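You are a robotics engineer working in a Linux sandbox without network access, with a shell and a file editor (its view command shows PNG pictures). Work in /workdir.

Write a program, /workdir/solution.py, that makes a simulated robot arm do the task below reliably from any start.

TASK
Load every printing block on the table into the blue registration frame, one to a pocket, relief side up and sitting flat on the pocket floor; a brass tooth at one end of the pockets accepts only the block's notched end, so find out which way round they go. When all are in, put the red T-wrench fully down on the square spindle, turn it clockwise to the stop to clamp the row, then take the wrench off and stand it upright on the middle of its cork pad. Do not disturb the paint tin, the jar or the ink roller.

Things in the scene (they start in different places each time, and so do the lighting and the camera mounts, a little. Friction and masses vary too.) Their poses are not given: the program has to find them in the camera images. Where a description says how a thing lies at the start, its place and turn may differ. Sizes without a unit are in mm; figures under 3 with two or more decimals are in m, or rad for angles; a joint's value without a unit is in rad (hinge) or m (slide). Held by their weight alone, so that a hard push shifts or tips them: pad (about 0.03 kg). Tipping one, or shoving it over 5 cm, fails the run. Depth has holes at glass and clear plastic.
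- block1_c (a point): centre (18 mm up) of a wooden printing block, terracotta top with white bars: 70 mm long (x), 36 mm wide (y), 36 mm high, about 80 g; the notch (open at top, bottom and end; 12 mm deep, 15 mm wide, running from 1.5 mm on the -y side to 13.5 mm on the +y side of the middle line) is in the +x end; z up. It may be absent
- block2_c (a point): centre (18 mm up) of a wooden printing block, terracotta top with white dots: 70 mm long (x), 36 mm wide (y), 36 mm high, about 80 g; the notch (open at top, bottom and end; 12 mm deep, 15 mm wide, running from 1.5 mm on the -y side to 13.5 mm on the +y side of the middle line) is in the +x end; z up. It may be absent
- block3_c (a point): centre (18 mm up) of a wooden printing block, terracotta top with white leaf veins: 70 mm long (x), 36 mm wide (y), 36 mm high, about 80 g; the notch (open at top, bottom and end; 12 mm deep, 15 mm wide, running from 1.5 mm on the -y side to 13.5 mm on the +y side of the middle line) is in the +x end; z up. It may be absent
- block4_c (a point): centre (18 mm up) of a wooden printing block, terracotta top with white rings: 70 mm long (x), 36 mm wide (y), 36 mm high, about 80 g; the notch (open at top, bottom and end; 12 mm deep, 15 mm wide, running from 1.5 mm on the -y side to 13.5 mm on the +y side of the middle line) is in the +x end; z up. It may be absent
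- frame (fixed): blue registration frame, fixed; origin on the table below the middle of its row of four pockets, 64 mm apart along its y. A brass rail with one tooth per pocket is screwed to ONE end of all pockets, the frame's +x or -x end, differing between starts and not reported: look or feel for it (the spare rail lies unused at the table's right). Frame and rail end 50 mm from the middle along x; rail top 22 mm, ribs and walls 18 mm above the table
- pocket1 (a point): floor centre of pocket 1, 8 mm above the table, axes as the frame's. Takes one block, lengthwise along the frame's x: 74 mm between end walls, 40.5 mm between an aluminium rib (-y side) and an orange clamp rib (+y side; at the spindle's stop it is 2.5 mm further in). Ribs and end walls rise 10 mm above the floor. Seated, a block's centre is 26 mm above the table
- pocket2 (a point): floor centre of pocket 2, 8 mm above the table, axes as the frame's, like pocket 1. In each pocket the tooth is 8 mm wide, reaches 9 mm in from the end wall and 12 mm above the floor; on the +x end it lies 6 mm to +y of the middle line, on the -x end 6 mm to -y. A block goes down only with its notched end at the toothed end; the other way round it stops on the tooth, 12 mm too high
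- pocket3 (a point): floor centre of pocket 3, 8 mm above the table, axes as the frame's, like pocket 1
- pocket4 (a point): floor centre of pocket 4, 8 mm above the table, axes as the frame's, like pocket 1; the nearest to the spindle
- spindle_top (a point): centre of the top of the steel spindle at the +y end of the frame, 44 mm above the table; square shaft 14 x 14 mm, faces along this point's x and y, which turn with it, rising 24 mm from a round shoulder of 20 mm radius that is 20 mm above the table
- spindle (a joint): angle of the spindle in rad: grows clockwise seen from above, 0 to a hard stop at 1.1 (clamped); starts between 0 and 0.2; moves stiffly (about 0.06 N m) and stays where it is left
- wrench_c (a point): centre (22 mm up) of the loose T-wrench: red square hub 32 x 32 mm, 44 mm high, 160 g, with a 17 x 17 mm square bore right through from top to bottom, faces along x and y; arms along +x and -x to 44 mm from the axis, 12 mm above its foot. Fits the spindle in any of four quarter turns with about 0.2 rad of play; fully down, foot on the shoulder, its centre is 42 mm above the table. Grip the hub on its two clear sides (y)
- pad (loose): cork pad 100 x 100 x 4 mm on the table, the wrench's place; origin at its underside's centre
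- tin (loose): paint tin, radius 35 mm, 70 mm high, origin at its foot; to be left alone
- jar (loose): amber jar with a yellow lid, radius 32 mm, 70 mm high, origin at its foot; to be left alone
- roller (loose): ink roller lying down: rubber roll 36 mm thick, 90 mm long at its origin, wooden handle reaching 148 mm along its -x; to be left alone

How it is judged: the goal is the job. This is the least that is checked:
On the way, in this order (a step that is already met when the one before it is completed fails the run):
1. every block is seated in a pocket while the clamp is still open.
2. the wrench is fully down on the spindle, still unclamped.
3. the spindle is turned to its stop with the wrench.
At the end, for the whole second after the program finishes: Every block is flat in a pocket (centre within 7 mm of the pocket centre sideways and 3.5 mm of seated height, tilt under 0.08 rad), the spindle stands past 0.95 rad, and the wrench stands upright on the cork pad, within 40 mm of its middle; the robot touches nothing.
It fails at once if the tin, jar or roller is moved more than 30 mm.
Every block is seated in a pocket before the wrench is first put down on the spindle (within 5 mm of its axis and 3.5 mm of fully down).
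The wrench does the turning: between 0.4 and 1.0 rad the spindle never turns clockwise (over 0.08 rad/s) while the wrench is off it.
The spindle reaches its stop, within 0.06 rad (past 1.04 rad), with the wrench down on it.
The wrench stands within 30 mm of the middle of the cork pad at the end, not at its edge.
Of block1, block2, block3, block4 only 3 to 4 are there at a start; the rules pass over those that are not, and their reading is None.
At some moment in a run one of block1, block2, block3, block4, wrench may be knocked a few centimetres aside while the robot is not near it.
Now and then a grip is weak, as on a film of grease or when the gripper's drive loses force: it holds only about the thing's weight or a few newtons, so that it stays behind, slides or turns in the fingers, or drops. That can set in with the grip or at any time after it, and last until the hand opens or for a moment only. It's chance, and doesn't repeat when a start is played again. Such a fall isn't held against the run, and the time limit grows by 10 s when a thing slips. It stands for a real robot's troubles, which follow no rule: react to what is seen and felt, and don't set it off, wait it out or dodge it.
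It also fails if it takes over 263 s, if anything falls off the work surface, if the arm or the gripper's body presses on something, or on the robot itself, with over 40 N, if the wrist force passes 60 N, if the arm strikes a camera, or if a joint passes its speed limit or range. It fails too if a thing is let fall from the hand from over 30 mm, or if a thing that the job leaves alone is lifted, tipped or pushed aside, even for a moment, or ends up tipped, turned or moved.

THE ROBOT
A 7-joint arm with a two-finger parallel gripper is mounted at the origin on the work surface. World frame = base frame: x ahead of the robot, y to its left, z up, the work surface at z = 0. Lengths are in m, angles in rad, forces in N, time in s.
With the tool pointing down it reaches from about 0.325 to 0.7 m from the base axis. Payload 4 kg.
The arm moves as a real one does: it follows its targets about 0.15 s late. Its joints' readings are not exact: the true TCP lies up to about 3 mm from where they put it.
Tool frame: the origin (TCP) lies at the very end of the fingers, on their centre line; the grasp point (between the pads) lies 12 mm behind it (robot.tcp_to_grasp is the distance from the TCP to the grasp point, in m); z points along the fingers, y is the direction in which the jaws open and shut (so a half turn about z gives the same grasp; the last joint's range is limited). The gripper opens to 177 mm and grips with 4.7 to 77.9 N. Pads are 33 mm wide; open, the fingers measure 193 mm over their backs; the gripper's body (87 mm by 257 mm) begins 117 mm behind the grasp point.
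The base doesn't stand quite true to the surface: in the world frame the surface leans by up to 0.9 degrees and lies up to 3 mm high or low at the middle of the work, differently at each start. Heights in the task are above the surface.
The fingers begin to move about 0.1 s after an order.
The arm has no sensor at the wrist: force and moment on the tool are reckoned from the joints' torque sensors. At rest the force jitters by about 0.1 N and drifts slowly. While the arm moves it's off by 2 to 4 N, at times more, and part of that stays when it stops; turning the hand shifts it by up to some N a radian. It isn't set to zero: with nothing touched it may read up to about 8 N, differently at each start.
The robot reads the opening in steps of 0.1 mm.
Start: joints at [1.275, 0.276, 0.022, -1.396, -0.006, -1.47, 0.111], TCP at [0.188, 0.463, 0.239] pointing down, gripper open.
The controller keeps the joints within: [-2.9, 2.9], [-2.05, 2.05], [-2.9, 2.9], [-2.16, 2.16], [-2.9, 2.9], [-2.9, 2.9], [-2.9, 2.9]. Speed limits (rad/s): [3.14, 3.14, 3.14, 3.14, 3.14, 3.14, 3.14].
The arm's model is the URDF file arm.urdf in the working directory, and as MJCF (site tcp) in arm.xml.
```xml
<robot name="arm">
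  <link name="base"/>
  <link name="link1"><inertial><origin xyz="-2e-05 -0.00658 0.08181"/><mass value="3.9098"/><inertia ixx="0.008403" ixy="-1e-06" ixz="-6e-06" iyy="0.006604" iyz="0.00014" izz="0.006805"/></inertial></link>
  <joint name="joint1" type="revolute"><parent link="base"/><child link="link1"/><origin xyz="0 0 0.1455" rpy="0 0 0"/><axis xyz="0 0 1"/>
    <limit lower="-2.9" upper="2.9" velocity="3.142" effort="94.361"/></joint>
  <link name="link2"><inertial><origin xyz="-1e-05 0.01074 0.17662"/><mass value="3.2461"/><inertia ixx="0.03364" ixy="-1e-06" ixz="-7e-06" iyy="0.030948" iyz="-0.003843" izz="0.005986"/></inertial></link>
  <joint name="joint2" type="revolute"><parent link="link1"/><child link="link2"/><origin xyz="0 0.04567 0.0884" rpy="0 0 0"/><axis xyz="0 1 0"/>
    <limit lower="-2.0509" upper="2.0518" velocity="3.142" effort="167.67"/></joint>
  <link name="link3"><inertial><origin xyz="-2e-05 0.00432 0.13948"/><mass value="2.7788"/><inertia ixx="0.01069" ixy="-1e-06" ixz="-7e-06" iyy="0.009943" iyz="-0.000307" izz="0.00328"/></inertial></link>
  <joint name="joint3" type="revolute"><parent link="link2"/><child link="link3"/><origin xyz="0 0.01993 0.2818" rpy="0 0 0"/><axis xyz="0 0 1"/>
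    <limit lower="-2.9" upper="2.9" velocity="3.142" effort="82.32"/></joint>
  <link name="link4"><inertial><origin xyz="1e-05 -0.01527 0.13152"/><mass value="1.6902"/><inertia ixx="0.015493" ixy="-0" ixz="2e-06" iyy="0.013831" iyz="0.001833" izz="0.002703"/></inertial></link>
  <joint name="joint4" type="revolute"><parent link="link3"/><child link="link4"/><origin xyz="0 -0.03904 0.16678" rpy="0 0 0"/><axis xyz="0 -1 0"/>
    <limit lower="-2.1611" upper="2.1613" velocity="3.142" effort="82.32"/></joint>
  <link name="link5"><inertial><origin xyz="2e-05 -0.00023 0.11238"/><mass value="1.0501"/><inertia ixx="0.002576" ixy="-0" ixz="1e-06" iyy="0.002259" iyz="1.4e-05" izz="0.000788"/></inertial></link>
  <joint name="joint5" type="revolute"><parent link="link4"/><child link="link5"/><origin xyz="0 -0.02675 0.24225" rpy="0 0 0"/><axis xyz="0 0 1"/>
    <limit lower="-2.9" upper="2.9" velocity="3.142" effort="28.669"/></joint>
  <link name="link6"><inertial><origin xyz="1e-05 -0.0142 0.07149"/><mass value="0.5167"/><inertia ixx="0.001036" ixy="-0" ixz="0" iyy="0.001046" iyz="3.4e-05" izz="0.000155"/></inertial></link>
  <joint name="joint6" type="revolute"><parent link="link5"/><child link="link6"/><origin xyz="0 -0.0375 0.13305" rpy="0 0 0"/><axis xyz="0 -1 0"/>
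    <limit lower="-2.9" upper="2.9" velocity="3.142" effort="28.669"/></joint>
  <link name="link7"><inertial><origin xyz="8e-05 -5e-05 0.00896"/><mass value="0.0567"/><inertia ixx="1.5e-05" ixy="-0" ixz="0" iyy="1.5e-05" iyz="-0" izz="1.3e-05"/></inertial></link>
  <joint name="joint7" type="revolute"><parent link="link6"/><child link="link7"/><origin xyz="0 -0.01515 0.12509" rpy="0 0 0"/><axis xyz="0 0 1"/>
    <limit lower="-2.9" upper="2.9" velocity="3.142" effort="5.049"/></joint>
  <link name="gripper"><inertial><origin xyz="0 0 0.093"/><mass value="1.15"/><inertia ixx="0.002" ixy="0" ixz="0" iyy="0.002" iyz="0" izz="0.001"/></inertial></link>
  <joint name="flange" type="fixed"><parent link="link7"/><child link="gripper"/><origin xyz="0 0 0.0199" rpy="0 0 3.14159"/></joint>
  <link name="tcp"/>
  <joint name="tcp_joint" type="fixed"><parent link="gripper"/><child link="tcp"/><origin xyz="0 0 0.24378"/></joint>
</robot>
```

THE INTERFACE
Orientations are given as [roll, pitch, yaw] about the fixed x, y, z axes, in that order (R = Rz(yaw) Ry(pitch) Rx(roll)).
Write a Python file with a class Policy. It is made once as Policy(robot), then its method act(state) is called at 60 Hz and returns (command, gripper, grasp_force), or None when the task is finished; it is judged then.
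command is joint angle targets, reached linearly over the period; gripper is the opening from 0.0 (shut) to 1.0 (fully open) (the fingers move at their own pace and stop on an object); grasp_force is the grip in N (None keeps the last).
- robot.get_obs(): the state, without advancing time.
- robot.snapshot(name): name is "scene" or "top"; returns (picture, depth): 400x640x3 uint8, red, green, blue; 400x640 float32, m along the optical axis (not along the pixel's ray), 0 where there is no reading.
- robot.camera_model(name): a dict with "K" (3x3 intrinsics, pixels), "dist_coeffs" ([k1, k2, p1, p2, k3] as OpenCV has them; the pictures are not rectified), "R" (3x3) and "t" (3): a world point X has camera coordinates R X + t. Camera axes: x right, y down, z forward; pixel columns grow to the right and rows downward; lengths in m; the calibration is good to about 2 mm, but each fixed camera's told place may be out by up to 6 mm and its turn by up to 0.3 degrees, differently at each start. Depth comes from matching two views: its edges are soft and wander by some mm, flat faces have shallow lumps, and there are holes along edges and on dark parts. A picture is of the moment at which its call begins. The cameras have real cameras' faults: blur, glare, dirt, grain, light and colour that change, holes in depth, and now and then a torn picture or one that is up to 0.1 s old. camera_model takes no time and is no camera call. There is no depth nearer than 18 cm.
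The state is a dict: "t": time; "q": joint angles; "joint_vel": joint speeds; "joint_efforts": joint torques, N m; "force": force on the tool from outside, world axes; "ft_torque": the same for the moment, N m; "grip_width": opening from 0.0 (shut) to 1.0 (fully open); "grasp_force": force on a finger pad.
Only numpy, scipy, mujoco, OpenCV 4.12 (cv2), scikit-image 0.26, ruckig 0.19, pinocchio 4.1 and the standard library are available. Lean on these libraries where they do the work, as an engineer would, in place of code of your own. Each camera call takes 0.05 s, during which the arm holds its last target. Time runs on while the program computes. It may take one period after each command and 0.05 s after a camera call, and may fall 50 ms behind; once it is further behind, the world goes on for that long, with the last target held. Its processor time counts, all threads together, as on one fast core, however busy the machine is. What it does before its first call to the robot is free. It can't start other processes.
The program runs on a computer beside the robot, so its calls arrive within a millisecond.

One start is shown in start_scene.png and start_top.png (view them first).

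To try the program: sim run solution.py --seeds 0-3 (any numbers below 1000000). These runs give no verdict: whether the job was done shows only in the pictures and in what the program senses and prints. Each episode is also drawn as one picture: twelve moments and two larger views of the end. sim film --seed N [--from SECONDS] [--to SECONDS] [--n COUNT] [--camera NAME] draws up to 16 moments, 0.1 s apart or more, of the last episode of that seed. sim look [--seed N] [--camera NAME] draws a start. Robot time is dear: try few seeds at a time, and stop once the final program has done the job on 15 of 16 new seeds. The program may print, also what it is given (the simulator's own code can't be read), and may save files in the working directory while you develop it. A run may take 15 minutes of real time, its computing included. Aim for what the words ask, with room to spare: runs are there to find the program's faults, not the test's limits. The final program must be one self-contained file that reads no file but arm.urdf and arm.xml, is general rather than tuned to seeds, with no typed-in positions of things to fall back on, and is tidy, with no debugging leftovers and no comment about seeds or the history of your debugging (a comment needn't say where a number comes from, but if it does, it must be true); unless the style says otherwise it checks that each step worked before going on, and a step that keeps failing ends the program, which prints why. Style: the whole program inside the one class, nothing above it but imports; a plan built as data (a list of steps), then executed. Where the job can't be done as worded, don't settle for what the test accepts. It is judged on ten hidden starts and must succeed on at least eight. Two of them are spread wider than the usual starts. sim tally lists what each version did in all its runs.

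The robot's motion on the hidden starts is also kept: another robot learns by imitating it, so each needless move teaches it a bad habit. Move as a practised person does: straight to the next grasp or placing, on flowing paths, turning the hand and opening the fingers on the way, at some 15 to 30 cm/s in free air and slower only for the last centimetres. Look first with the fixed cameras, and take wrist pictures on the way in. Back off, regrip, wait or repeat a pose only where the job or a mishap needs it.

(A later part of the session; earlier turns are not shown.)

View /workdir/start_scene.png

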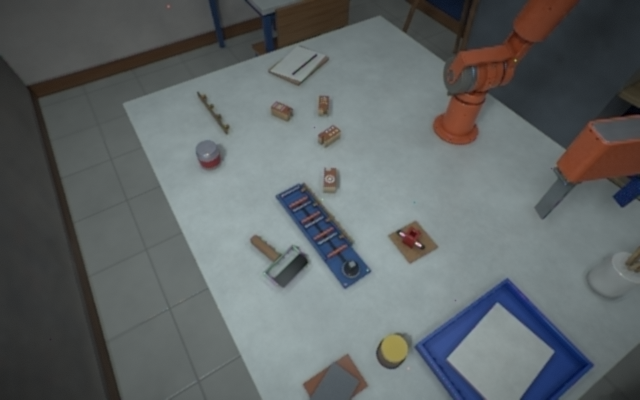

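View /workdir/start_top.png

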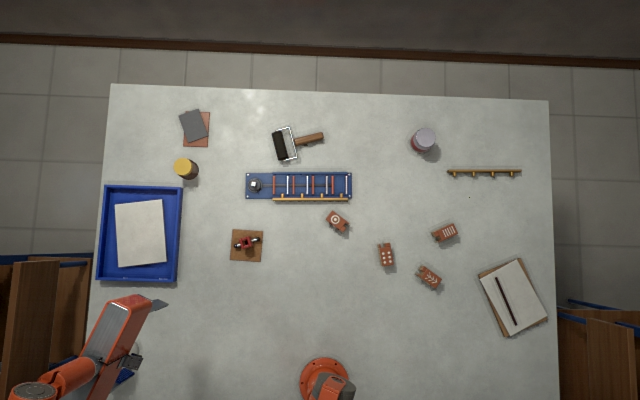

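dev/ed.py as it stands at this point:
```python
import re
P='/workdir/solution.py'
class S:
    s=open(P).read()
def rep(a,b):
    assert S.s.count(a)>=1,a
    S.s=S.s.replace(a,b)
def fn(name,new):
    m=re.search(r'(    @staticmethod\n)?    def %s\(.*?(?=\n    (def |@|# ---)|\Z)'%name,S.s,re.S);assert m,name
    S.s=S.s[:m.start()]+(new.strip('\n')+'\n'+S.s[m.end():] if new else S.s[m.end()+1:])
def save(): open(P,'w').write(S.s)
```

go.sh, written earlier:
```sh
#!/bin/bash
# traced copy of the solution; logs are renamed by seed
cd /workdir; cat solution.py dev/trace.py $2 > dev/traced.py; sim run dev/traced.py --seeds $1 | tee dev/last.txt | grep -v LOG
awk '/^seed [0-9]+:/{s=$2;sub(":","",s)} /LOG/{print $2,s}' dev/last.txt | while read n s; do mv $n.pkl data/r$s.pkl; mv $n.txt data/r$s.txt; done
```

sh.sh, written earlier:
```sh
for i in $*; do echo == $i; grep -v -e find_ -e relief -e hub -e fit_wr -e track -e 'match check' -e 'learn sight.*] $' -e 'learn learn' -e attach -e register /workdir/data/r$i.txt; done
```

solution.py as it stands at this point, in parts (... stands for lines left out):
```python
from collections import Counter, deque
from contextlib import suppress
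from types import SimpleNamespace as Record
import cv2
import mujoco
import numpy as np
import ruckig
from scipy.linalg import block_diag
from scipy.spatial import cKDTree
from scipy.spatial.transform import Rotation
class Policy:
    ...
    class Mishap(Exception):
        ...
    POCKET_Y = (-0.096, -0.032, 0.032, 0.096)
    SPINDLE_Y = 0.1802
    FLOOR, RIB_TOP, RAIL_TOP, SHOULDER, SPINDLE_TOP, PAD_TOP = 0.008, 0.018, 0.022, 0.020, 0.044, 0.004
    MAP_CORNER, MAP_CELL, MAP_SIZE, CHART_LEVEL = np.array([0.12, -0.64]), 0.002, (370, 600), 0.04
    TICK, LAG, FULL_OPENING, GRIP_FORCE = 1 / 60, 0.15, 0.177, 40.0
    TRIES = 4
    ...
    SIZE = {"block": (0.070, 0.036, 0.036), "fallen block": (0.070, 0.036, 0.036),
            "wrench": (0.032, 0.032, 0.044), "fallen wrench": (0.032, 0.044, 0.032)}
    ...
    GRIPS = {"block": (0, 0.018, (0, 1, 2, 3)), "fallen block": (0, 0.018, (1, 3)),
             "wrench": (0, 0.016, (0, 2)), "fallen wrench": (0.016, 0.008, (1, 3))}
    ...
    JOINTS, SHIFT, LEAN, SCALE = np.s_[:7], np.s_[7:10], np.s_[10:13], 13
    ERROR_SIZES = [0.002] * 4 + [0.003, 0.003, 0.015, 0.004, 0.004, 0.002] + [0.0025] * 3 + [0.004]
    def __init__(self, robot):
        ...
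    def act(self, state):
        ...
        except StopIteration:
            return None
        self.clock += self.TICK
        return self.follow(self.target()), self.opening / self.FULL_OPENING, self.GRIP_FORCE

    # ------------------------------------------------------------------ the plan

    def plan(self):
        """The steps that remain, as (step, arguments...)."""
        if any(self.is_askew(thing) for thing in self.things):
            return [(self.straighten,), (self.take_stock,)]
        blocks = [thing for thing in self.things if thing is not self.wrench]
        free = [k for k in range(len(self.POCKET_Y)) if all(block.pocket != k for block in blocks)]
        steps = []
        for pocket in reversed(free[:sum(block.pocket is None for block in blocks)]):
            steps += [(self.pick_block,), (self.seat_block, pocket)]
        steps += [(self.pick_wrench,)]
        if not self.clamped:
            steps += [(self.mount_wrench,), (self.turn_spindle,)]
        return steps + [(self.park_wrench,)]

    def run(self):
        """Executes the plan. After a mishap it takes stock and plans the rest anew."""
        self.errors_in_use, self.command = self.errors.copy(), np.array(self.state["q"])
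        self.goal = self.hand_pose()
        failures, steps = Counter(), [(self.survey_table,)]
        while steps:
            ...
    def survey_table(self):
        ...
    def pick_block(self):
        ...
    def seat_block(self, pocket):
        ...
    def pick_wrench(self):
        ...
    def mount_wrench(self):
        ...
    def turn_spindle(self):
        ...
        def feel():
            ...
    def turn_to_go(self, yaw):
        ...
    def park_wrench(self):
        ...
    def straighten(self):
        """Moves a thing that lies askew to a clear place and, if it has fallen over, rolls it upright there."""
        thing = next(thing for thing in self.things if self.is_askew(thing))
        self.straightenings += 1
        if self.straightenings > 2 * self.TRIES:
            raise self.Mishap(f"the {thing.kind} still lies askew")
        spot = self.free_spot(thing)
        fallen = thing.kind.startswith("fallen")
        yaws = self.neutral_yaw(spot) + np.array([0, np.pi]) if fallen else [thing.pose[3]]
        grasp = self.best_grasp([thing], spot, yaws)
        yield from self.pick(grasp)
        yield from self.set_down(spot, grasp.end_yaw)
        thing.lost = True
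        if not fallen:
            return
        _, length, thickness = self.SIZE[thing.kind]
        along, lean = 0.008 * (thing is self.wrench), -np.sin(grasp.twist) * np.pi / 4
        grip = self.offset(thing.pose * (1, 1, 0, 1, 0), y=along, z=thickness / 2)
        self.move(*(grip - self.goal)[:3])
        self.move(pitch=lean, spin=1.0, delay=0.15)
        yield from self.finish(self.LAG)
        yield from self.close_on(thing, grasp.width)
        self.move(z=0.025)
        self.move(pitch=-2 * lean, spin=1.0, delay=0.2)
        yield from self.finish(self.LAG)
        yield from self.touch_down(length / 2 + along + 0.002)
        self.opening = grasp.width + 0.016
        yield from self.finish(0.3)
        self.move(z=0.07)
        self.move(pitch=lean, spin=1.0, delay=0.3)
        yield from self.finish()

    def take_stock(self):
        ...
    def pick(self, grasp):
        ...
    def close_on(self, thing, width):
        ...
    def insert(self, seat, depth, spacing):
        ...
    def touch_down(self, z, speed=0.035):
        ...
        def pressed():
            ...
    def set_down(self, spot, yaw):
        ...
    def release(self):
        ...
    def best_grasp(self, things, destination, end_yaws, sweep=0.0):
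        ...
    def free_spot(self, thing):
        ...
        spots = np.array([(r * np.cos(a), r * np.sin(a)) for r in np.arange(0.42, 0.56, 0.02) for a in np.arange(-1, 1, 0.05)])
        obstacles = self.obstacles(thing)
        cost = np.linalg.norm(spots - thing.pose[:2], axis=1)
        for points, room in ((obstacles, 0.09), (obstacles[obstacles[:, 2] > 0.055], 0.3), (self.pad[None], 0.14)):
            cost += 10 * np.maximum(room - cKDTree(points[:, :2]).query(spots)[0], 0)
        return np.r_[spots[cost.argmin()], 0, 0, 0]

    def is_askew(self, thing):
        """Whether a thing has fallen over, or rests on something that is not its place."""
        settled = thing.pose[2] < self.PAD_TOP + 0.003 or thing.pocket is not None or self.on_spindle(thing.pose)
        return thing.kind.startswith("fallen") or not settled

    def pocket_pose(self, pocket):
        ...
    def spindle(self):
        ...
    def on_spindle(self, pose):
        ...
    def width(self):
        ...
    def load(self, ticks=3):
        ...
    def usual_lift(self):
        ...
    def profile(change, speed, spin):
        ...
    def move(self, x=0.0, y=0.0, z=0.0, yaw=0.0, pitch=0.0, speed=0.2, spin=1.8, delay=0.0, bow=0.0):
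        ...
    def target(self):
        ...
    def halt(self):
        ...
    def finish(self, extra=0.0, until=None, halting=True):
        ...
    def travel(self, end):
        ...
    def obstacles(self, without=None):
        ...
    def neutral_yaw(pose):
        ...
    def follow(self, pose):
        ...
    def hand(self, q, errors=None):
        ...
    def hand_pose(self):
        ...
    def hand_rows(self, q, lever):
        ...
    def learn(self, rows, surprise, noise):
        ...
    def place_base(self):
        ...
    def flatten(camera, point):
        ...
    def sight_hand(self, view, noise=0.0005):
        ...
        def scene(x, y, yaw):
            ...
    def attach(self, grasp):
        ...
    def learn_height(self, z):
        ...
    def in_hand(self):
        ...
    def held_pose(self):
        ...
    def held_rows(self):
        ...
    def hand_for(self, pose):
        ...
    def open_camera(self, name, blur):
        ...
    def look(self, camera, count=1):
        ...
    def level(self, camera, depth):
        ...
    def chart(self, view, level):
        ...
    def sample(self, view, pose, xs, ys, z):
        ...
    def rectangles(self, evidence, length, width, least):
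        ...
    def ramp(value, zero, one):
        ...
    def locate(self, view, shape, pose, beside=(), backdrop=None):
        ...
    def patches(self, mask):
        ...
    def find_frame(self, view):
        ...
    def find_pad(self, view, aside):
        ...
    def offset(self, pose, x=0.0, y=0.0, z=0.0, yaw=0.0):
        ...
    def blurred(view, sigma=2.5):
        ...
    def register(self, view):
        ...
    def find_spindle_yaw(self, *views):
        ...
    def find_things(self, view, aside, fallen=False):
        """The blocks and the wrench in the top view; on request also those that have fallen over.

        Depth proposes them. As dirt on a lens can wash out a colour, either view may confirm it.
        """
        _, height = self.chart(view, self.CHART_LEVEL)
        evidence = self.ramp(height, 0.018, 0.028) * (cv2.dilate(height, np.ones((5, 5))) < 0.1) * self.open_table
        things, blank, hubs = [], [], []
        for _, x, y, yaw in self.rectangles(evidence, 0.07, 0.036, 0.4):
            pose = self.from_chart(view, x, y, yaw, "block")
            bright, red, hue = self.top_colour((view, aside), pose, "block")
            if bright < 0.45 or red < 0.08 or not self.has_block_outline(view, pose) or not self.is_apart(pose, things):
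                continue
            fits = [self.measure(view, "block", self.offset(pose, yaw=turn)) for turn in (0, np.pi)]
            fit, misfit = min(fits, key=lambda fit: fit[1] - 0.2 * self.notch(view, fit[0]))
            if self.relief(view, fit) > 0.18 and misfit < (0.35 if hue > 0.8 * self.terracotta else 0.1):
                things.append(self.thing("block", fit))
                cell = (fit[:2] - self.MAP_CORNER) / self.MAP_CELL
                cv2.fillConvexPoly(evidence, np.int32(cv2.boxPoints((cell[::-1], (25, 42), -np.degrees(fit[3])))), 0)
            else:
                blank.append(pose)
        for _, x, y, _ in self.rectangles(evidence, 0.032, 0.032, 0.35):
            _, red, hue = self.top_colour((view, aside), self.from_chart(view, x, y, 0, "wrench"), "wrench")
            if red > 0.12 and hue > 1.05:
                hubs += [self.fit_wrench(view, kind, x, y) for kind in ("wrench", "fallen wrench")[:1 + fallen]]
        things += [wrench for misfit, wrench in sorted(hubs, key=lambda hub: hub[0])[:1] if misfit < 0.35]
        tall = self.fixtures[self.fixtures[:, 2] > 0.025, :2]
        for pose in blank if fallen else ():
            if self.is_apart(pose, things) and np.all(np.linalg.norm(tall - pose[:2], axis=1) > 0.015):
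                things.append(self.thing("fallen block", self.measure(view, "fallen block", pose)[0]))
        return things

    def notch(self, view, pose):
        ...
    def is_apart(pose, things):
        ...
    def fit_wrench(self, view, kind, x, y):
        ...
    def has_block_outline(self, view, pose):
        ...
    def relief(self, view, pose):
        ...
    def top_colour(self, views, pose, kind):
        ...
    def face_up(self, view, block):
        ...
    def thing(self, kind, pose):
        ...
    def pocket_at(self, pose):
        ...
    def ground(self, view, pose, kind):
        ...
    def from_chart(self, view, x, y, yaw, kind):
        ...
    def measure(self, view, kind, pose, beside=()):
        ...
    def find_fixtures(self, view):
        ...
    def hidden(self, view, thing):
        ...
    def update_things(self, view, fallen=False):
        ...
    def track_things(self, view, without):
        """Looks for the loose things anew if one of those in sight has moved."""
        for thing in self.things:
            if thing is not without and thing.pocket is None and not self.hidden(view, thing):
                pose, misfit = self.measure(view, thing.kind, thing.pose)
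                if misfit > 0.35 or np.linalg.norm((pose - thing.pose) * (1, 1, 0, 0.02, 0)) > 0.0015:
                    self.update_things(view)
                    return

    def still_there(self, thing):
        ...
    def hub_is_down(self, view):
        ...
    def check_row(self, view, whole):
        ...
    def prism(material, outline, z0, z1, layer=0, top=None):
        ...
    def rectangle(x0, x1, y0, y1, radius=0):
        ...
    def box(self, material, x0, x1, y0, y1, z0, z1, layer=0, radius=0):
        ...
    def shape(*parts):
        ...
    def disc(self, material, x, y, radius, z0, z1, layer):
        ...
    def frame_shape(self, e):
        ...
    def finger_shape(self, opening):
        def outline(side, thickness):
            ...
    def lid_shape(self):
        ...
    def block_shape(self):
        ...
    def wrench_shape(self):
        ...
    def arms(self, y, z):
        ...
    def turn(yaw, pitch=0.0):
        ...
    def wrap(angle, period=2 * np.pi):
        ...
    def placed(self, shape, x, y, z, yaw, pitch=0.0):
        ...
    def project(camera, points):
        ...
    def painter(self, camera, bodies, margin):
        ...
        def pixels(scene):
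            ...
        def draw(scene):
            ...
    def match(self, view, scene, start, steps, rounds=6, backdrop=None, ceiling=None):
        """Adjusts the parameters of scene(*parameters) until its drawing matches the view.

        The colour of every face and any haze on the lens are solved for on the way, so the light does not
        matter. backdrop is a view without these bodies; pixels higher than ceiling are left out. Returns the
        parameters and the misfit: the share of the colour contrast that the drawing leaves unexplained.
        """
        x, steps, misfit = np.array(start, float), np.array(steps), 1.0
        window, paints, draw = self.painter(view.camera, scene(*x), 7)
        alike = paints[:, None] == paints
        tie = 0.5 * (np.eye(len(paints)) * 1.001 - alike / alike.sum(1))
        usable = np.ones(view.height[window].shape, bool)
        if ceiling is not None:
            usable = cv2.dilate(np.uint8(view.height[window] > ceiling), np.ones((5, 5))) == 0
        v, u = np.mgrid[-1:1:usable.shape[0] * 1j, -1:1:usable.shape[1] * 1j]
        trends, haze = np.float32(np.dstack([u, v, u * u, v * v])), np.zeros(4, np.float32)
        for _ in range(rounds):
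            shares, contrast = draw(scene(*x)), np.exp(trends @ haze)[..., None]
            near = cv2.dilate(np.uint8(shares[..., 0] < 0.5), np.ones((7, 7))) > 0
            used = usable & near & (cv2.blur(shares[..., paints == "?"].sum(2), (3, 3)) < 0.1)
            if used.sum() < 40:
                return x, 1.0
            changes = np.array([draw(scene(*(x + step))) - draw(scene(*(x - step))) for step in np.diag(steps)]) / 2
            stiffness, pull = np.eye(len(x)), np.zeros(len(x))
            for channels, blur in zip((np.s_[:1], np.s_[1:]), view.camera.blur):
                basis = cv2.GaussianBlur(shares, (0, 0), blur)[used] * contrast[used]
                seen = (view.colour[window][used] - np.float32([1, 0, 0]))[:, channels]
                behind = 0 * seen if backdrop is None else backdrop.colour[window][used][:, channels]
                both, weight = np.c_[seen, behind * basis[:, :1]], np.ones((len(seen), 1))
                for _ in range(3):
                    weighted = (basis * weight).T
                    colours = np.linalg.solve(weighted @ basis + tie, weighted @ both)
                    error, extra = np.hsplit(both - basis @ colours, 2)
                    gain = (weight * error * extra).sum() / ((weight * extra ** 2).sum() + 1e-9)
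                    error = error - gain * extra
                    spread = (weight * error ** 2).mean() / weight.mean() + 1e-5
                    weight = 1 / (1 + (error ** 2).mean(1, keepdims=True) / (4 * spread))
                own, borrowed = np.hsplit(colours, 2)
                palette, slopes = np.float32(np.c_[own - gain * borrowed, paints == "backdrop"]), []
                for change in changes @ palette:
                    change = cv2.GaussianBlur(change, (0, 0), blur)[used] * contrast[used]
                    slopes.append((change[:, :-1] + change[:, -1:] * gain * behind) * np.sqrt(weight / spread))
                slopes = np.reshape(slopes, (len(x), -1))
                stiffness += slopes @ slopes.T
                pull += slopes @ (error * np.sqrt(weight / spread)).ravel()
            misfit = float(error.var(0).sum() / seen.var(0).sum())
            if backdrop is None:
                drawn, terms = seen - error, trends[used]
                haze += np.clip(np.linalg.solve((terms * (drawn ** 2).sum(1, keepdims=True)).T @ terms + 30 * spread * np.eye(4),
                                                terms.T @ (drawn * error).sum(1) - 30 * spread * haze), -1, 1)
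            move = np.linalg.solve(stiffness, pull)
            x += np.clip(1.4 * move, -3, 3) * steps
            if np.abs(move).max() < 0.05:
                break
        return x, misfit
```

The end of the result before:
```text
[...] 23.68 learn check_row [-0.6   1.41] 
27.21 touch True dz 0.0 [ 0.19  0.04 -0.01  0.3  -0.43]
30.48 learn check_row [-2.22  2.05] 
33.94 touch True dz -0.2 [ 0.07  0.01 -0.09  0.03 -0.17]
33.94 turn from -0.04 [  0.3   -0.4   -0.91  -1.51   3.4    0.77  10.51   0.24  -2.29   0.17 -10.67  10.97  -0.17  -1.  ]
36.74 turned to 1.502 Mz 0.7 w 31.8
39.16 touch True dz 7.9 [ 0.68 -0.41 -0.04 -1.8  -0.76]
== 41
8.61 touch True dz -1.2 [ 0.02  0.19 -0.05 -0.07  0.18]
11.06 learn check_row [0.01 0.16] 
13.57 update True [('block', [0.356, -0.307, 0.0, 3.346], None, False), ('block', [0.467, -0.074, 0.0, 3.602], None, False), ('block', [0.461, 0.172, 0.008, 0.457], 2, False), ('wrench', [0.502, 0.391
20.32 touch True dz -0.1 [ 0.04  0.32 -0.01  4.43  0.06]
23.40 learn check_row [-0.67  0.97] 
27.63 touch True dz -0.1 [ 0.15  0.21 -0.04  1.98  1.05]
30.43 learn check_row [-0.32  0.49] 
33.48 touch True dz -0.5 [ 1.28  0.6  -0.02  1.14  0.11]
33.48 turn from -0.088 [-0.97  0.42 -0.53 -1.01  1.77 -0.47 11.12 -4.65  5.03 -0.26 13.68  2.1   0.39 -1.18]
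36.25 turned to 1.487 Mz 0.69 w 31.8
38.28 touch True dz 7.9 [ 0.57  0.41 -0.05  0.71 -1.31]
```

```bash
cd /workdir/dev; python3 - <<'E'
from ed import *
rep("red > 0.12 and hue > 1.05","red > 0.1 and hue > 0.9")
rep("(1, 1, 0, 0.02, 0)) > 0.0015","(1, 1, 0, 0.02, 0)) > 0.0025")
rep("/ seen.var(0).sum())","/ (seen.var(0).sum() + 1e-9))")
fn('plan','''
    def plan(self):
        """The steps that remain, as (step, arguments...)."""
        if self.askew_things():
            return [(self.straighten,), (self.take_stock,)]
        if self.clamped:
            parked = np.linalg.norm((self.wrench.pose - self.pad)[:2]) < 0.01
            return [] if parked else [(self.pick_wrench,), (self.park_wrench,)]
        blocks = [thing for thing in self.things if thing is not self.wrench]
        free = [k for k in range(len(self.POCKET_Y)) if all(block.pocket != k for block in blocks)]
        steps = []
        for pocket in reversed(free[:sum(block.pocket is None for block in blocks)]):
            steps += [(self.pick_block,), (self.seat_block, pocket)]
        return steps + [(self.pick_wrench,), (self.mount_wrench,), (self.turn_spindle,), (self.park_wrench,)]
''')
rep("next(thing for thing in self.things if self.is_askew(thing))","self.askew_things()[0]")
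rep('''    def is_askew(self''','''    def askew_things(self):
        return [thing for thing in ([self.wrench] if self.clamped else self.things) if self.is_askew(thing)]

    def is_askew(self''')
save()
E
grep track ../data/r17.txt
cat > f_w.py <<'E'

Traced=Policy
class Policy(Traced):
    LIMIT=110;done=();weak=False;until=-1
    def once(s,k):
        if k in s.done or k not in MODE:return False
        s.done+=(k,);print('INJECTED',k);return True
    def insert(s,seat,*a):
        if s.held.thing is s.wrench:
            if s.once('weakmount'):s.weak=True
            if s.once('miss'):s.errors[-2]+=.0026
        elif s.once('missblock'):s.errors[-2]-=.0036
        yield from super().insert(seat,*a)
    def turn_spindle(s):
        if s.once('weakturn'):s.weak=True
        yield from super().turn_spindle()
    def park_wrench(s):
        if s.once('stay'):s.until=s.state['t']+.5
        yield from super().park_wrench()
    def act(s,st):
        o=super().act(st)
        if o and o[1]>0:s.weak=False
        return o and (o[0],.21 if st['t']<s.until else o[1],4.7 if s.weak else o[2])
E
cd ..; for m in "26 'weakmount','stay','missblock'" "27 'miss','weakturn'" "34 'miss','weakmount'"; do set -- $m; (cat dev/f_w.py; echo "MODE=($2)") > dev/f.py; dev/go.sh $1 dev/f.py;  sh dev/sh.sh $1 | grep -e touch -e turn -e update | cut -c1-260; done
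```

```text
8.56   match track_things top [-0.02  0.02 -0.27] 0.019
8.56   match track_things top [ 0.62 -1.39 -1.8 ] 0.057
15.00   match track_things top [0.15 0.16 0.71] 0.02
15.00   match track_things top [ 0.46 -1.59 11.92] 0.048
21.81   match track_things top [ 0.24 -1.98 -0.15] 0.06
28.32   match track_things top [-0.05  0.02 -0.93] 0.036
seed 26: ran (51.4 s, 2.3 s of it while the program computed)
  peaks (forces smoothed over 0.04 s; joint_speed as a share of its limit): {'wrist_N': 22.8, 'joint_speed': 0.41}
  printed:
    INJECTED missblock
    INJECTED weakmount
    33.7 s, turn_spindle: the spindle's stop was not felt where it should be
    INJECTED stay
    41.7 s, park_wrench: the wrench slipped out of the fingers
    Done: the blocks are clamped and the wrench is on its pad.
seed 26 drawn, picture: /workdir/pics/film_69_26.png
1 run
7.22 touch True dz 9.3 [ 0.02 -0.52 -0.35  1.39  0.7 ]
8.55 touch True dz 9.7 [ 1.14  0.19 -0.09 -0.16 -2.24]
10.37 touch True dz -0.2 [ 0.06  0.13 -0.03  0.28  0.41]
16.32 touch True dz -0.5 [ 0.43 -0.11 -0.05 -4.12  1.29]
22.88 touch True dz 0.0 [ 0.11  0.15 -0.05  0.25  0.48]
28.55 touch True dz 20.6 [-0.13 -0.71 -2.91 -0.6   1.11]
30.98 touch True dz -0.9 [-0.01 -0.06 -0.61 -0.    0.07]
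30.98 turn from -0.091 [-0.1   1.94 -0.24 -1.87  1.56 -0.22 11.3  -6.84  1.03 -2.24  4.66 -4.04 -5.94 -1.48]
33.73 turned to 1.507 Mz 0.44 w 34.2
36.08 update True [('block', [0.522, -0.094, 0.008, 0.369], 0, False), ('block', [0.499, -0.036, 0.008, 0.365], 1, False), ('block', [0.475, 0.024, 0.008, 0.371], 2, False), ('wrench', [0.42, 0.159, 0.02, 4.001], None, False)]
38.96 turn from -0.091 [-0.08  1.7  -0.24 -2.14  1.82 -0.16 10.43 -6.79  0.93 -2.34  4.79 -3.94 -5.9  -1.72]
41.01 turned to 1.504 Mz 0.67 w 31.8
43.39 update True [('block', [0.522, -0.094, 0.008, 0.369], 0, False), ('block', [0.499, -0.036, 0.008, 0.365], 1, False), ('block', [0.475, 0.024, 0.008, 0.354], 2, False), ('wrench', [0.42, 0.159, 0.02, 3.918], None, False)]
48.39 touch True dz 7.7 [ 0.24  0.17 -0.12 -0.74  0.22]
seed 27: ran (52.21 s, 2.08 s of it while the program computed)
  peaks (forces smoothed over 0.04 s; joint_speed as a share of its limit): {'wrist_N': 19.77, 'joint_speed': 0.64}
  printed:
    10.4 s, seat_block: the block slipped out of the fingers
    INJECTED miss
    INJECTED weakturn
    39.1 s, turn_spindle: the spindle's stop was not felt where it should be
    Done: the blocks are clamped and the wrench is on its pad.
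seed 27 drawn, picture: /workdir/pics/film_70_27.png
1 run
7.35 touch True dz 2.7 [ 0.25 -0.47 -0.12  7.87 -0.43]
12.40 update True [('block', [0.403, -0.134, 0.0, 4.814], None, False), ('block', [0.645, 0.033, 0.008, 3.243], 2, False), ('block', [0.505, -0.322, 0.0, 3.664], None, False), ('wrench', [0.431, 0.236, 0.004, 1.742], None, False)]
18.23 touch True dz -0.0 [ 0.19 -0.03  0.04  0.38 -0.23]
24.21 touch True dz 0.1 [ 0.31 -0.01 -0.01  0.32 -0.49]
29.79 touch True dz 21.4 [ 0.43  0.55 -1.79  0.14 -1.  ]
31.14 touch True dz 23.4 [ 0.94  0.61 -0.13  4.18 -1.57]
32.54 touch True dz 23.0 [ 0.78  0.15 -0.18  4.33 -0.58]
33.88 touch True dz 23.5 [ 0.72 -0.03 -0.09  0.56  0.06]
36.36 touch True dz -0.4 [ 0.02 -0.08 -0.05 -0.08  0.15]
36.36 turn from -0.139 [-0.25 -0.24 -0.72 -0.97  0.77 -0.76 10.54  4.08 -3.56 -0.08 -7.91 11.55  0.86 -0.11]
39.08 turned to 1.502 Mz 0.2 w 34.0
41.83 update True [('block', [0.65, -0.03, 0.008, 3.239], 1, False), ('block', [0.645, 0.033, 0.008, 3.238], 2, False), ('block', [0.657, -0.094, 0.008, 3.241], 0, False), ('wrench', [0.63, 0.181, 0.02, 3.638], None, False)]
45.05 turn from -0.139 [-0.28 -0.24 -0.71 -1.02  0.85 -0.75 10.34  4.11 -3.57 -0.11 -7.91 11.55  0.8  -0.1 ]
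47.02 turned to 1.506 Mz 0.83 w 31.8
49.15 touch True dz 8.0 [ 0.49 -0.47 -0.07 -1.1  -0.32]
seed 34: ran (41.91 s, 1.69 s of it while the program computed)
  peaks (forces smoothed over 0.04 s; joint_speed as a share of its limit): {'wrist_N': 26.61, 'joint_speed': 0.75}
  printed:
    INJECTED weakmount
    INJECTED miss
    29.7 s, turn_spindle: the spindle's stop was not felt where it should be
    Done: the blocks are clamped and the wrench is on its pad.
seed 34 drawn, picture: /workdir/pics/film_71_34.png
1 run
8.45 touch True dz 0.0 [ 0.44  0.05 -0.01 -1.08  0.3 ]
14.75 touch False dz -4.7 [-0.03 -0.09 -0.05 -0.05  0.11]
20.73 touch True dz -0.1 [ 0.17 -0.16 -0.04  0.01  0.05]
26.88 touch True dz -2.1 [ 0.32  0.05 -1.22  0.4   0.17]
26.88 turn from -0.04 [-0.49  1.83  0.3  -1.02  2.65  0.06 10.22 -2.34 -4.81  0.32 -3.3  -1.54 -0.32 -3.25]
29.68 turned to 1.507 Mz 0.23 w 34.6
32.03 update True [('block', [0.482, 0.001, 0.008, 0.394], 2, False), ('block', [0.506, -0.057, 0.008, 0.415], 1, False), ('block', [0.533, -0.115, 0.008, 0.412], 0, False), ('wrench', [0.422, 0.136, 0.02, 3.966], None, False)]
34.86 turn from -0.04 [-0.44  1.67  0.1  -1.24  2.82  0.05 10.02 -2.21 -4.84  0.21 -3.23 -1.55 -0.24 -3.44]
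36.84 turned to 1.508 Mz 0.71 w 31.8
39.01 touch True dz 7.5 [ 0.82 -0.14 -0.08 -0.89 -0.67]
```

```bash
cd /workdir && wc solution.py && sed -n 1,420p solution.py
```

```bash
cd /workdir && sed -n 420,800p solution.py
```

```bash
cd /workdir && sed -n 800,1200p solution.py; cat dev/go.sh dev/f_w.py dev/ed.py
```

```text
 1188  7774 68143 solution.py
from collections import Counter, deque
from contextlib import suppress
from types import SimpleNamespace as Record

import cv2
import mujoco
import numpy as np
import ruckig
from scipy.linalg import block_diag
from scipy.spatial import cKDTree
from scipy.spatial.transform import Rotation


class Policy:
    """Loads the printing blocks into the frame, clamps them and puts the wrench back.

    All places are in the table frame: the world frame, levelled so that the surface is z = 0.
    A pose is (x, y, z, yaw, pitch); the pose of a thing is that of the middle of its foot.
    Things and the hand are measured by drawing their shapes and matching that to the pictures.
    """

    class Mishap(Exception):
        """A step did not work."""

    POCKET_Y = (-0.096, -0.032, 0.032, 0.096)
    SPINDLE_Y = 0.1802
    FLOOR, RIB_TOP, RAIL_TOP, SHOULDER, SPINDLE_TOP, PAD_TOP = 0.008, 0.018, 0.022, 0.020, 0.044, 0.004
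    MAP_CORNER, MAP_CELL, MAP_SIZE, CHART_LEVEL = np.array([0.12, -0.64]), 0.002, (370, 600), 0.04
    TICK, LAG, FULL_OPENING, GRIP_FORCE = 1 / 60, 0.15, 0.177, 40.0
    TRIES = 4

    # A fallen thing has rolled over about its x axis, so that its top faces +y.
    SIZE = {"block": (0.070, 0.036, 0.036), "fallen block": (0.070, 0.036, 0.036),
            "wrench": (0.032, 0.032, 0.044), "fallen wrench": (0.032, 0.044, 0.032)}
    # Where the fingertips go (y, z), and the hand's possible quarter turns against the thing.
    GRIPS = {"block": (0, 0.018, (0, 1, 2, 3)), "fallen block": (0, 0.018, (1, 3)),
             "wrench": (0, 0.016, (0, 2)), "fallen wrench": (0.016, 0.008, (1, 3))}

    # The errors that are estimated while the robot works, and how large each is expected to be.
    JOINTS, SHIFT, LEAN, SCALE = np.s_[:7], np.s_[7:10], np.s_[10:13], 13
    ERROR_SIZES = [0.002] * 4 + [0.003, 0.003, 0.015, 0.004, 0.004, 0.002] + [0.0025] * 3 + [0.004]

    def __init__(self, robot):
        cv2.setNumThreads(1)
        self.robot = robot
        self.model = mujoco.MjModel.from_xml_path("arm.xml")
        self.data = mujoco.MjData(self.model)
        self.shapes = {"block": self.block_shape(), "wrench": self.wrench_shape(), "lid": self.lid_shape(),
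                       "fallen block": self.shape(self.box("wood", -35, 35, -18, 18, 0, 36)),
                       "fallen wrench": self.shape(self.box("hub", -16, 16, -22, 22, 0, 32), *self.arms(-10, 16)),
                       "pad": self.shape(self.box("cork", -50, 50, -50, 50, 0, 4, -9)),
                       "shaft": self.shape(self.box("tip", -7, 7, -7, 7, 44, 44))}
        self.middle = np.r_[self.MAP_CORNER + np.array(self.MAP_SIZE) * self.MAP_CELL / 2, 0]
        self.errors, self.covariance = np.zeros(len(self.ERROR_SIZES)), np.diag(np.square(self.ERROR_SIZES))
        self.stencils, self.moves, self.clock, self.opening = {}, [], 0.0, self.FULL_OPENING
        self.things, self.held, self.clamped, self.hand_seen, self.straightenings = [], None, False, False, 0
        self.loads = deque(maxlen=90)
        self.program = self.run()

    def act(self, state):
        self.state = state
        self.loads.append(np.r_[state["force"], state["ft_torque"]])
        try:
            next(self.program)
        except StopIteration:
            return None
        self.clock += self.TICK
        return self.follow(self.target()), self.opening / self.FULL_OPENING, self.GRIP_FORCE

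    # ------------------------------------------------------------------ the plan

    def plan(self):
        """The steps that remain, as (step, arguments...)."""
        if self.askew_things():
            return [(self.straighten,), (self.take_stock,)]
        if self.clamped:
            parked = np.linalg.norm((self.wrench.pose - self.pad)[:2]) < 0.01
            return [] if parked else [(self.pick_wrench,), (self.park_wrench,)]
        blocks = [thing for thing in self.things if thing is not self.wrench]
        free = [k for k in range(len(self.POCKET_Y)) if all(block.pocket != k for block in blocks)]
        steps = []
        for pocket in reversed(free[:sum(block.pocket is None for block in blocks)]):
            steps += [(self.pick_block,), (self.seat_block, pocket)]
        return steps + [(self.pick_wrench,), (self.mount_wrench,), (self.turn_spindle,), (self.park_wrench,)]

    def run(self):
        """Executes the plan. After a mishap it takes stock and plans the rest anew."""
        self.errors_in_use, self.command = self.errors.copy(), np.array(self.state["q"])
        self.goal = self.hand_pose()
        failures, steps = Counter(), [(self.survey_table,)]
        while steps:
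            step, *arguments = entry = steps.pop(0)
            try:
                yield from step(*arguments)
                if step in (self.survey_table, self.take_stock):
                    steps = self.plan()
            except self.Mishap as mishap:
                failures[entry] += 1
                print(f"{self.state['t']:.1f} s, {step.__name__}: {mishap}")
                if failures[entry] > self.TRIES:
                    print(f"Giving up: {step.__name__} keeps failing.")
                    return
                self.halt()
                steps = [entry if step == self.survey_table else (self.take_stock,)]
        print("Done: the blocks are clamped and the wrench is on its pad.")

    # ------------------------------------------------------------------ steps

    def survey_table(self):
        """Finds everything from the start pose and ties the two cameras and the arm together."""
        self.top, self.scene = self.open_camera("top", (0.5, 1.0)), self.open_camera("scene", (0.9, 2.3))
        above, aside = self.look(self.top, 3), self.look(self.scene, 2)
        rough, self.rail_end = self.find_frame(above)
        self.shapes["frame"] = self.frame_shape(self.rail_end)
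        self.frame, misfit = self.locate(above, self.shapes["frame"], rough)
        if misfit > 0.6:
            raise self.Mishap("the frame does not match its drawing")
        self.register(aside)
        self.spindle_yaw, self.pad = self.find_spindle_yaw(above, aside), self.find_pad(above, aside)
        self.fixtures, self.terracotta = np.zeros((0, 3)), 0.0
        self.open_table = cv2.dilate(cv2.medianBlur(self.chart(above, self.CHART_LEVEL)[1], 5), np.ones((11, 11))) < 0.06
        self.things = self.find_things(above, aside)
        count = Counter(t.kind for t in self.things)
        if count["wrench"] != 1 or not 3 <= count["block"] <= 4:
            raise self.Mishap(f"expected three or four blocks and a wrench, saw {dict(count)}")
        self.wrench = next(t for t in self.things if t.kind == "wrench")
        self.fixtures = self.find_fixtures(above)
        self.terracotta = np.median([self.top_colour((above, aside), t.pose, t.kind)[2] for t in self.things if t.kind == "block"])
        self.place_base()
        self.top.backdrop, self.scene.backdrop = above, aside
        self.errors_in_use = self.errors.copy()
        self.goal = self.home = self.hand_pose()
        yield

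    def pick_block(self):
        loose = [thing for thing in self.things if thing.kind == "block" and thing.pocket is None]
        view = yield from self.pick(self.best_grasp(loose, self.frame, [self.pocket_pose(0)[3]]))
        self.check_row(view, whole=False)

    def seat_block(self, pocket):
        yield from self.insert(self.pocket_pose(pocket), self.RIB_TOP - self.FLOOR, 0.003)
        self.held.thing.pocket = pocket
        yield from self.release()

    def pick_wrench(self):
        if self.clamped or self.on_spindle(self.wrench.pose):
            sweep = 0 if self.clamped else -self.turn_to_go(self.wrench.pose[3])
            yield from self.pick(self.best_grasp([self.wrench], self.wrench.pose, [self.wrench.pose[3]], sweep))
        else:
            yaws = self.spindle[3] + np.arange(4) * np.pi / 2
            view = yield from self.pick(self.best_grasp([self.wrench], self.spindle, yaws, -self.turn_to_go(yaws[0])))
            self.check_row(view, whole=True)

    def mount_wrench(self):
        """Puts the wrench on the spindle. If it has slid in the fingers, lets it settle and grips it afresh."""
        wrench, grasp = self.wrench, self.held
        if self.on_spindle(wrench.pose):
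            return
        yield from self.insert(self.spindle, self.SPINDLE_TOP - self.SHOULDER, 0.0016)
        if not grasp.unslipped and not self.hub_is_down(self.look(self.scene)):
            raise self.Mishap("the wrench has caught on top of the spindle")
        wrench.pose = np.r_[self.spindle[:3], self.held_pose()[3:]]
        if not grasp.unslipped:
            self.opening, self.held = grasp.width + 0.014, None
            yield from self.finish(0.2)
            self.move(z=self.SHOULDER + self.GRIPS["wrench"][1] - self.goal[2])
            yield from self.finish(0.1)
            yield from self.close_on(wrench, grasp.width)
            self.attach(grasp)

    def turn_spindle(self):
        """Turns clockwise into the springy stop, then eases back. The torque must rise and fall with that."""
        free = max(self.turn_to_go(self.goal[3]), 0)
        stop, readings = self.goal[3] - free, []

        def feel():
            readings.append((stop - self.goal[3] - self.wrap(self.hand_pose()[3] - self.goal[3]), self.load(1)[5]))
            if self.width() > self.held.width + 0.003:
                self.wrench.lost = True
                raise self.Mishap("the wrench turns in the fingers")

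        self.move(yaw=0.06 - free, spin=1.3)
        yield from self.finish(-0.2, feel)
        self.move(yaw=-0.19, spin=0.45)
        yield from self.finish(0.25, feel)
        turning, readings = np.array(readings), []
        self.move(yaw=0.36)
        yield from self.finish(0, feel)
        pressed = turning[-6:, 1].mean()
        before, after = (part[np.argsort(np.abs(part[:, 0] + 0.02))[:5], 1].mean() for part in (turning, np.array(readings)))
        if turning[-1, 0] < 0.03 or 2 * pressed - before - after < 0.6:
            self.wrench.lost = True
            raise self.Mishap("the spindle's stop was not felt where it should be")
        self.clamped = True

    def turn_to_go(self, yaw):
        """How far a wrench at this yaw has to turn clockwise to the stop: the spindle's travel plus the play."""
        return (yaw - self.frame[3] + 1.1 + 0.28 + 0.1) % (np.pi / 2) - 0.1

    def park_wrench(self):
        yield from self.set_down(self.offset(self.pad, z=self.PAD_TOP), self.goal[3])
        self.move(z=0.08)
        yield from self.finish(self.LAG)
        if not self.still_there(self.wrench):
            self.wrench.lost = True
            raise self.Mishap("the wrench does not stand where it was put")

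    def straighten(self):
        """Moves a thing that lies askew to a clear place and, if it has fallen over, rolls it upright there."""
        thing = self.askew_things()[0]
        self.straightenings += 1
        if self.straightenings > 2 * self.TRIES:
            raise self.Mishap(f"the {thing.kind} still lies askew")
        spot = self.free_spot(thing)
        fallen = thing.kind.startswith("fallen")
        yaws = self.neutral_yaw(spot) + np.array([0, np.pi]) if fallen else [thing.pose[3]]
        grasp = self.best_grasp([thing], spot, yaws)
        yield from self.pick(grasp)
        yield from self.set_down(spot, grasp.end_yaw)
        thing.lost = True
        if not fallen:
            return
        _, length, thickness = self.SIZE[thing.kind]
        along, lean = 0.008 * (thing is self.wrench), -np.sin(grasp.twist) * np.pi / 4
        grip = self.offset(thing.pose * (1, 1, 0, 1, 0), y=along, z=thickness / 2)
        self.move(*(grip - self.goal)[:3])
        self.move(pitch=lean, spin=1.0, delay=0.15)
        yield from self.finish(self.LAG)
        yield from self.close_on(thing, grasp.width)
        self.move(z=0.025)
        self.move(pitch=-2 * lean, spin=1.0, delay=0.2)
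        yield from self.finish(self.LAG)
        yield from self.touch_down(length / 2 + along + 0.002)
        self.opening = grasp.width + 0.016
        yield from self.finish(0.3)
        self.move(z=0.07)
        self.move(pitch=lean, spin=1.0, delay=0.3)
        yield from self.finish()

    def take_stock(self):
        """Puts down what is held, and clears the top camera's view to find the things again."""
        if self.held:
            thing = self.held.thing
            if np.linalg.norm(self.held_pose()[:3] - thing.pose[:3]) > 0.006:
                spot = self.offset(self.pad, z=self.PAD_TOP) if thing.kind == "wrench" else self.free_spot(thing)
                yield from self.set_down(spot, self.goal[3])
            else:
                yield from self.release()
            thing.lost = True
        self.move(z=max(0.08 - self.goal[2], 0))
        yield from self.finish(-0.1)
        bearing = np.arctan2(self.goal[1], self.goal[0])
        swing = 0.7 if bearing < 0.35 else -0.7
        aside = np.array([0.45 * np.cos(bearing + swing), 0.45 * np.sin(bearing + swing), 0.14, self.goal[3] + swing, 0])
        for viewpoint in (aside, self.home):
            self.travel(viewpoint)
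            yield from self.finish(self.LAG)
            if self.update_things(self.look(self.top, 2), fallen=True):
                return
        raise self.Mishap("a block or the wrench is not to be found")

    # ------------------------------------------------------------------ handling

    def pick(self, grasp):
        """Goes to a thing, making sure on the way in that it is still there, and grips it. Returns a top view."""
        thing, top = grasp.thing, grasp.thing.pose[2] + self.SIZE[grasp.thing.kind][2]
        self.travel(self.offset(grasp.pose, z=0 if self.hand_seen else 0.04))
        yield from self.finish(until=lambda: self.hand_pose()[2] > self.SPINDLE_TOP + 0.004, halting=False)
        self.opening = grasp.width + 2 * grasp.gap
        yield from self.finish(until=lambda: np.linalg.norm(self.target()[:2] - self.goal[:2]) < 0.004
                               and self.target()[2] < top + 0.04, halting=False)
        if not self.still_there(thing):
            thing.lost = True
            raise self.Mishap(f"the {thing.kind} has moved")
        if not self.hand_seen:
            yield from self.finish(self.LAG)
            self.sight_hand(self.look(self.top), 0.0012)
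            self.move(z=grasp.pose[2] - self.goal[2])
        if (yield from self.finish(0.1, lambda: self.load()[2] - self.usual_lift() > 12)):
            thing.lost = True
            raise self.Mishap("the fingers met something on the way down")
        yield from self.close_on(thing, grasp.width)
        view = self.look(self.top)
        self.sight_hand(view)
        self.attach(grasp)
        return view

    def close_on(self, thing, width):
        before, self.opening = self.opening, 0.0
        firm = yield from self.finish(1.0, lambda: self.state["grasp_force"] > self.GRIP_FORCE / 2
                                      and self.width() < width + 0.002)
        if not (firm or self.is_askew(thing)) or self.width() < width - 0.004:
            self.opening, thing.lost = before, True
            yield from self.finish(0.3)
            raise self.Mishap(f"no firm grip on the {thing.kind}")

    def insert(self, seat, depth, spacing):
        """Lowers the held thing into a seat of this depth; if it lands on the rim, tries the places around."""
        self.travel(self.hand_for(self.offset(seat, z=depth + 0.022)))
        yield from self.finish(-0.15)
        self.move(z=-0.006, speed=0.014)
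        yield from self.finish(-0.1)
        self.sight_hand(self.look(self.top), 0.0007)
        places = sorted(((i, j) for j in range(-2, 3) for i in range(-2, 3) if abs(i) + abs(j) < 3), key=np.linalg.norm)
        tried = {}
        while places:
            place = places.pop(0)
            shift = self.hand_for(self.offset(seat, *np.multiply(place, spacing))) - self.goal
            self.move(*shift[:2])
            if tried:
                yield from self.finish()
            touched = yield from self.touch_down(self.goal[2] + shift[2], 0.02 if tried else 0.035)
            height = self.held_pose()[2] - seat[2]
            # A thing that has slid down in the fingers meets rim and bottom early alike.
            if height < 0.6 * depth or height < max(tried.values(), default=0) - 0.75 * depth:
                self.held.unslipped = touched and self.learn_height(seat[2])
                return
            lowest = min(tried, key=tried.get, default=None)
            if tried and place not in tried and tried[lowest] < height - 0.75 * depth:
                places.insert(0, lowest)
            tried[place] = height
            self.move(z=0.007)
            yield from self.finish()
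        raise self.Mishap(f"the {self.held.thing.kind} does not go down")

    def touch_down(self, z, speed=0.035):
        """Lowers the hand to a little under z, stops at a touch and eases the pressure. Returns whether it touched."""
        def pressed():
            lifts = np.array(self.loads)[:, 2]
            return self.load()[2] > min(np.median(lifts[-24:-9]) + 7, self.usual_lift() + 12)

        self.move(z=z - 0.005 - self.goal[2], speed=speed)
        touched = yield from self.finish(self.LAG + 0.1, pressed)
        self.goal = self.offset(self.goal, z=self.hand_pose()[2] - self.goal[2])
        yield from self.finish(0.08)
        return touched

    def set_down(self, spot, yaw):
        thing = self.held.thing
        self.held.end_yaw = np.clip(yaw, self.neutral_yaw(spot) - 2.7, self.neutral_yaw(spot) + 2.7)
        hand = self.hand_for(spot)
        self.travel(self.offset(hand, z=0.016))
        yield from self.finish(-0.15)
        yield from self.touch_down(hand[2] - 0.008)
        yield from self.release()
        thing.pose[2] = spot[2]

    def release(self):
        """Opens the fingers; meanwhile the top camera checks on the hand and on the other things."""
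        thing, closed, rows = self.held.thing, self.width(), self.held_rows()
        thing.pose = self.held_pose()
        thing.left_at = (rows, thing.pose[:3] - rows @ self.errors) if self.held.unslipped else None
        thing.checked = False
        self.opening, self.held = closed + 0.014, None
        yield
        view = self.look(self.top)
        self.sight_hand(view)
        self.track_things(view, thing)
        if not (yield from self.finish(1.0, lambda: self.width() > closed + 0.003)):
            raise self.Mishap("the fingers do not open")

    def best_grasp(self, things, destination, end_yaws, sweep=0.0):
        """The nearest grasp with room for the fingers and little turning that gives a thing one of end_yaws.

        At the destination the wrist must be able to turn on by sweep.
        """
        grasps, neutral = [], self.neutral_yaw(destination)
        for thing in things:
            obstacles = self.obstacles(thing)
            along, height, quarters = self.GRIPS[thing.kind]
            for quarter in quarters:
                twist, width = -quarter * np.pi / 2, self.SIZE[thing.kind][1 - quarter % 2]
                pose = self.offset(thing.pose, y=along, z=height, yaw=-twist)
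                wrist = self.wrap(pose[3] - self.neutral_yaw(pose))
                pose[3] = self.neutral_yaw(pose) + wrist
                x, y, _ = np.abs((obstacles[obstacles[:, 2] > pose[2] - 0.003] - pose[:3]) @ self.turn(pose[3])).T
                room = np.min(y[(x < 0.024) & (y > 0.01)], initial=1) - width / 2 - 0.011
                for end in self.wrap(np.subtract(end_yaws, twist + neutral)):
                    if max(abs(wrist), abs(end) + 0.2, abs(end + sweep) + 0.2) < 2.8:
                        cost = (abs(pose[3] - self.goal[3]) + abs(neutral + end - pose[3]) + quarter % 2
                                + 600 * max(0.02 - room, 0) + 20 * np.linalg.norm(pose[:2] - self.goal[:2]))
                        grasps.append(Record(thing=thing, pose=pose, width=width, gap=np.clip(room / 2, 0.004, 0.011),
                                             twist=twist, end_yaw=neutral + end, cost=cost, unslipped=False))
        if not grasps:
            raise self.Mishap("there is no grasp within the wrist's range")
        return min(grasps, key=lambda grasp: grasp.cost)

    def free_spot(self, thing):
        """The nearest clear place to put a thing down, well away from anything tall."""
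        spots = np.array([(r * np.cos(a), r * np.sin(a)) for r in np.arange(0.42, 0.56, 0.02) for a in np.arange(-1, 1, 0.05)])
        obstacles = self.obstacles(thing)
        cost = np.linalg.norm(spots - thing.pose[:2], axis=1)
        for points, room in ((obstacles, 0.09), (obstacles[obstacles[:, 2] > 0.055], 0.3), (self.pad[None], 0.14)):
            cost += 10 * np.maximum(room - cKDTree(points[:, :2]).query(spots)[0], 0)
        return np.r_[spots[cost.argmin()], 0, 0, 0]

    def askew_things(self):
        return [thing for thing in ([self.wrench] if self.clamped else self.things) if self.is_askew(thing)]

    def is_askew(self, thing):
        """Whether a thing has fallen over, or rests on something that is not its place."""
        settled = thing.pose[2] < self.PAD_TOP + 0.003 or thing.pocket is not None or self.on_spindle(thing.pose)
        return thing.kind.startswith("fallen") or not settled

    def pocket_pose(self, pocket):
        return self.offset(self.frame, y=self.POCKET_Y[pocket], z=self.FLOOR, yaw=np.pi * (self.rail_end < 0))

    @property
    def spindle(self):
        """The pose of the wrench when it has just gone fully down on the spindle."""
        return self.offset(self.frame, 0, self.SPINDLE_Y * (1 + self.errors[self.SCALE]), self.SHOULDER, self.spindle_yaw)

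    def on_spindle(self, pose):
        return np.linalg.norm(pose[:3] - self.spindle[:3]) < 0.007

    def width(self):
        return self.state["grip_width"] * self.FULL_OPENING

    def load(self, ticks=3):
        """Force and moment on the tool, averaged over the last ticks."""
```

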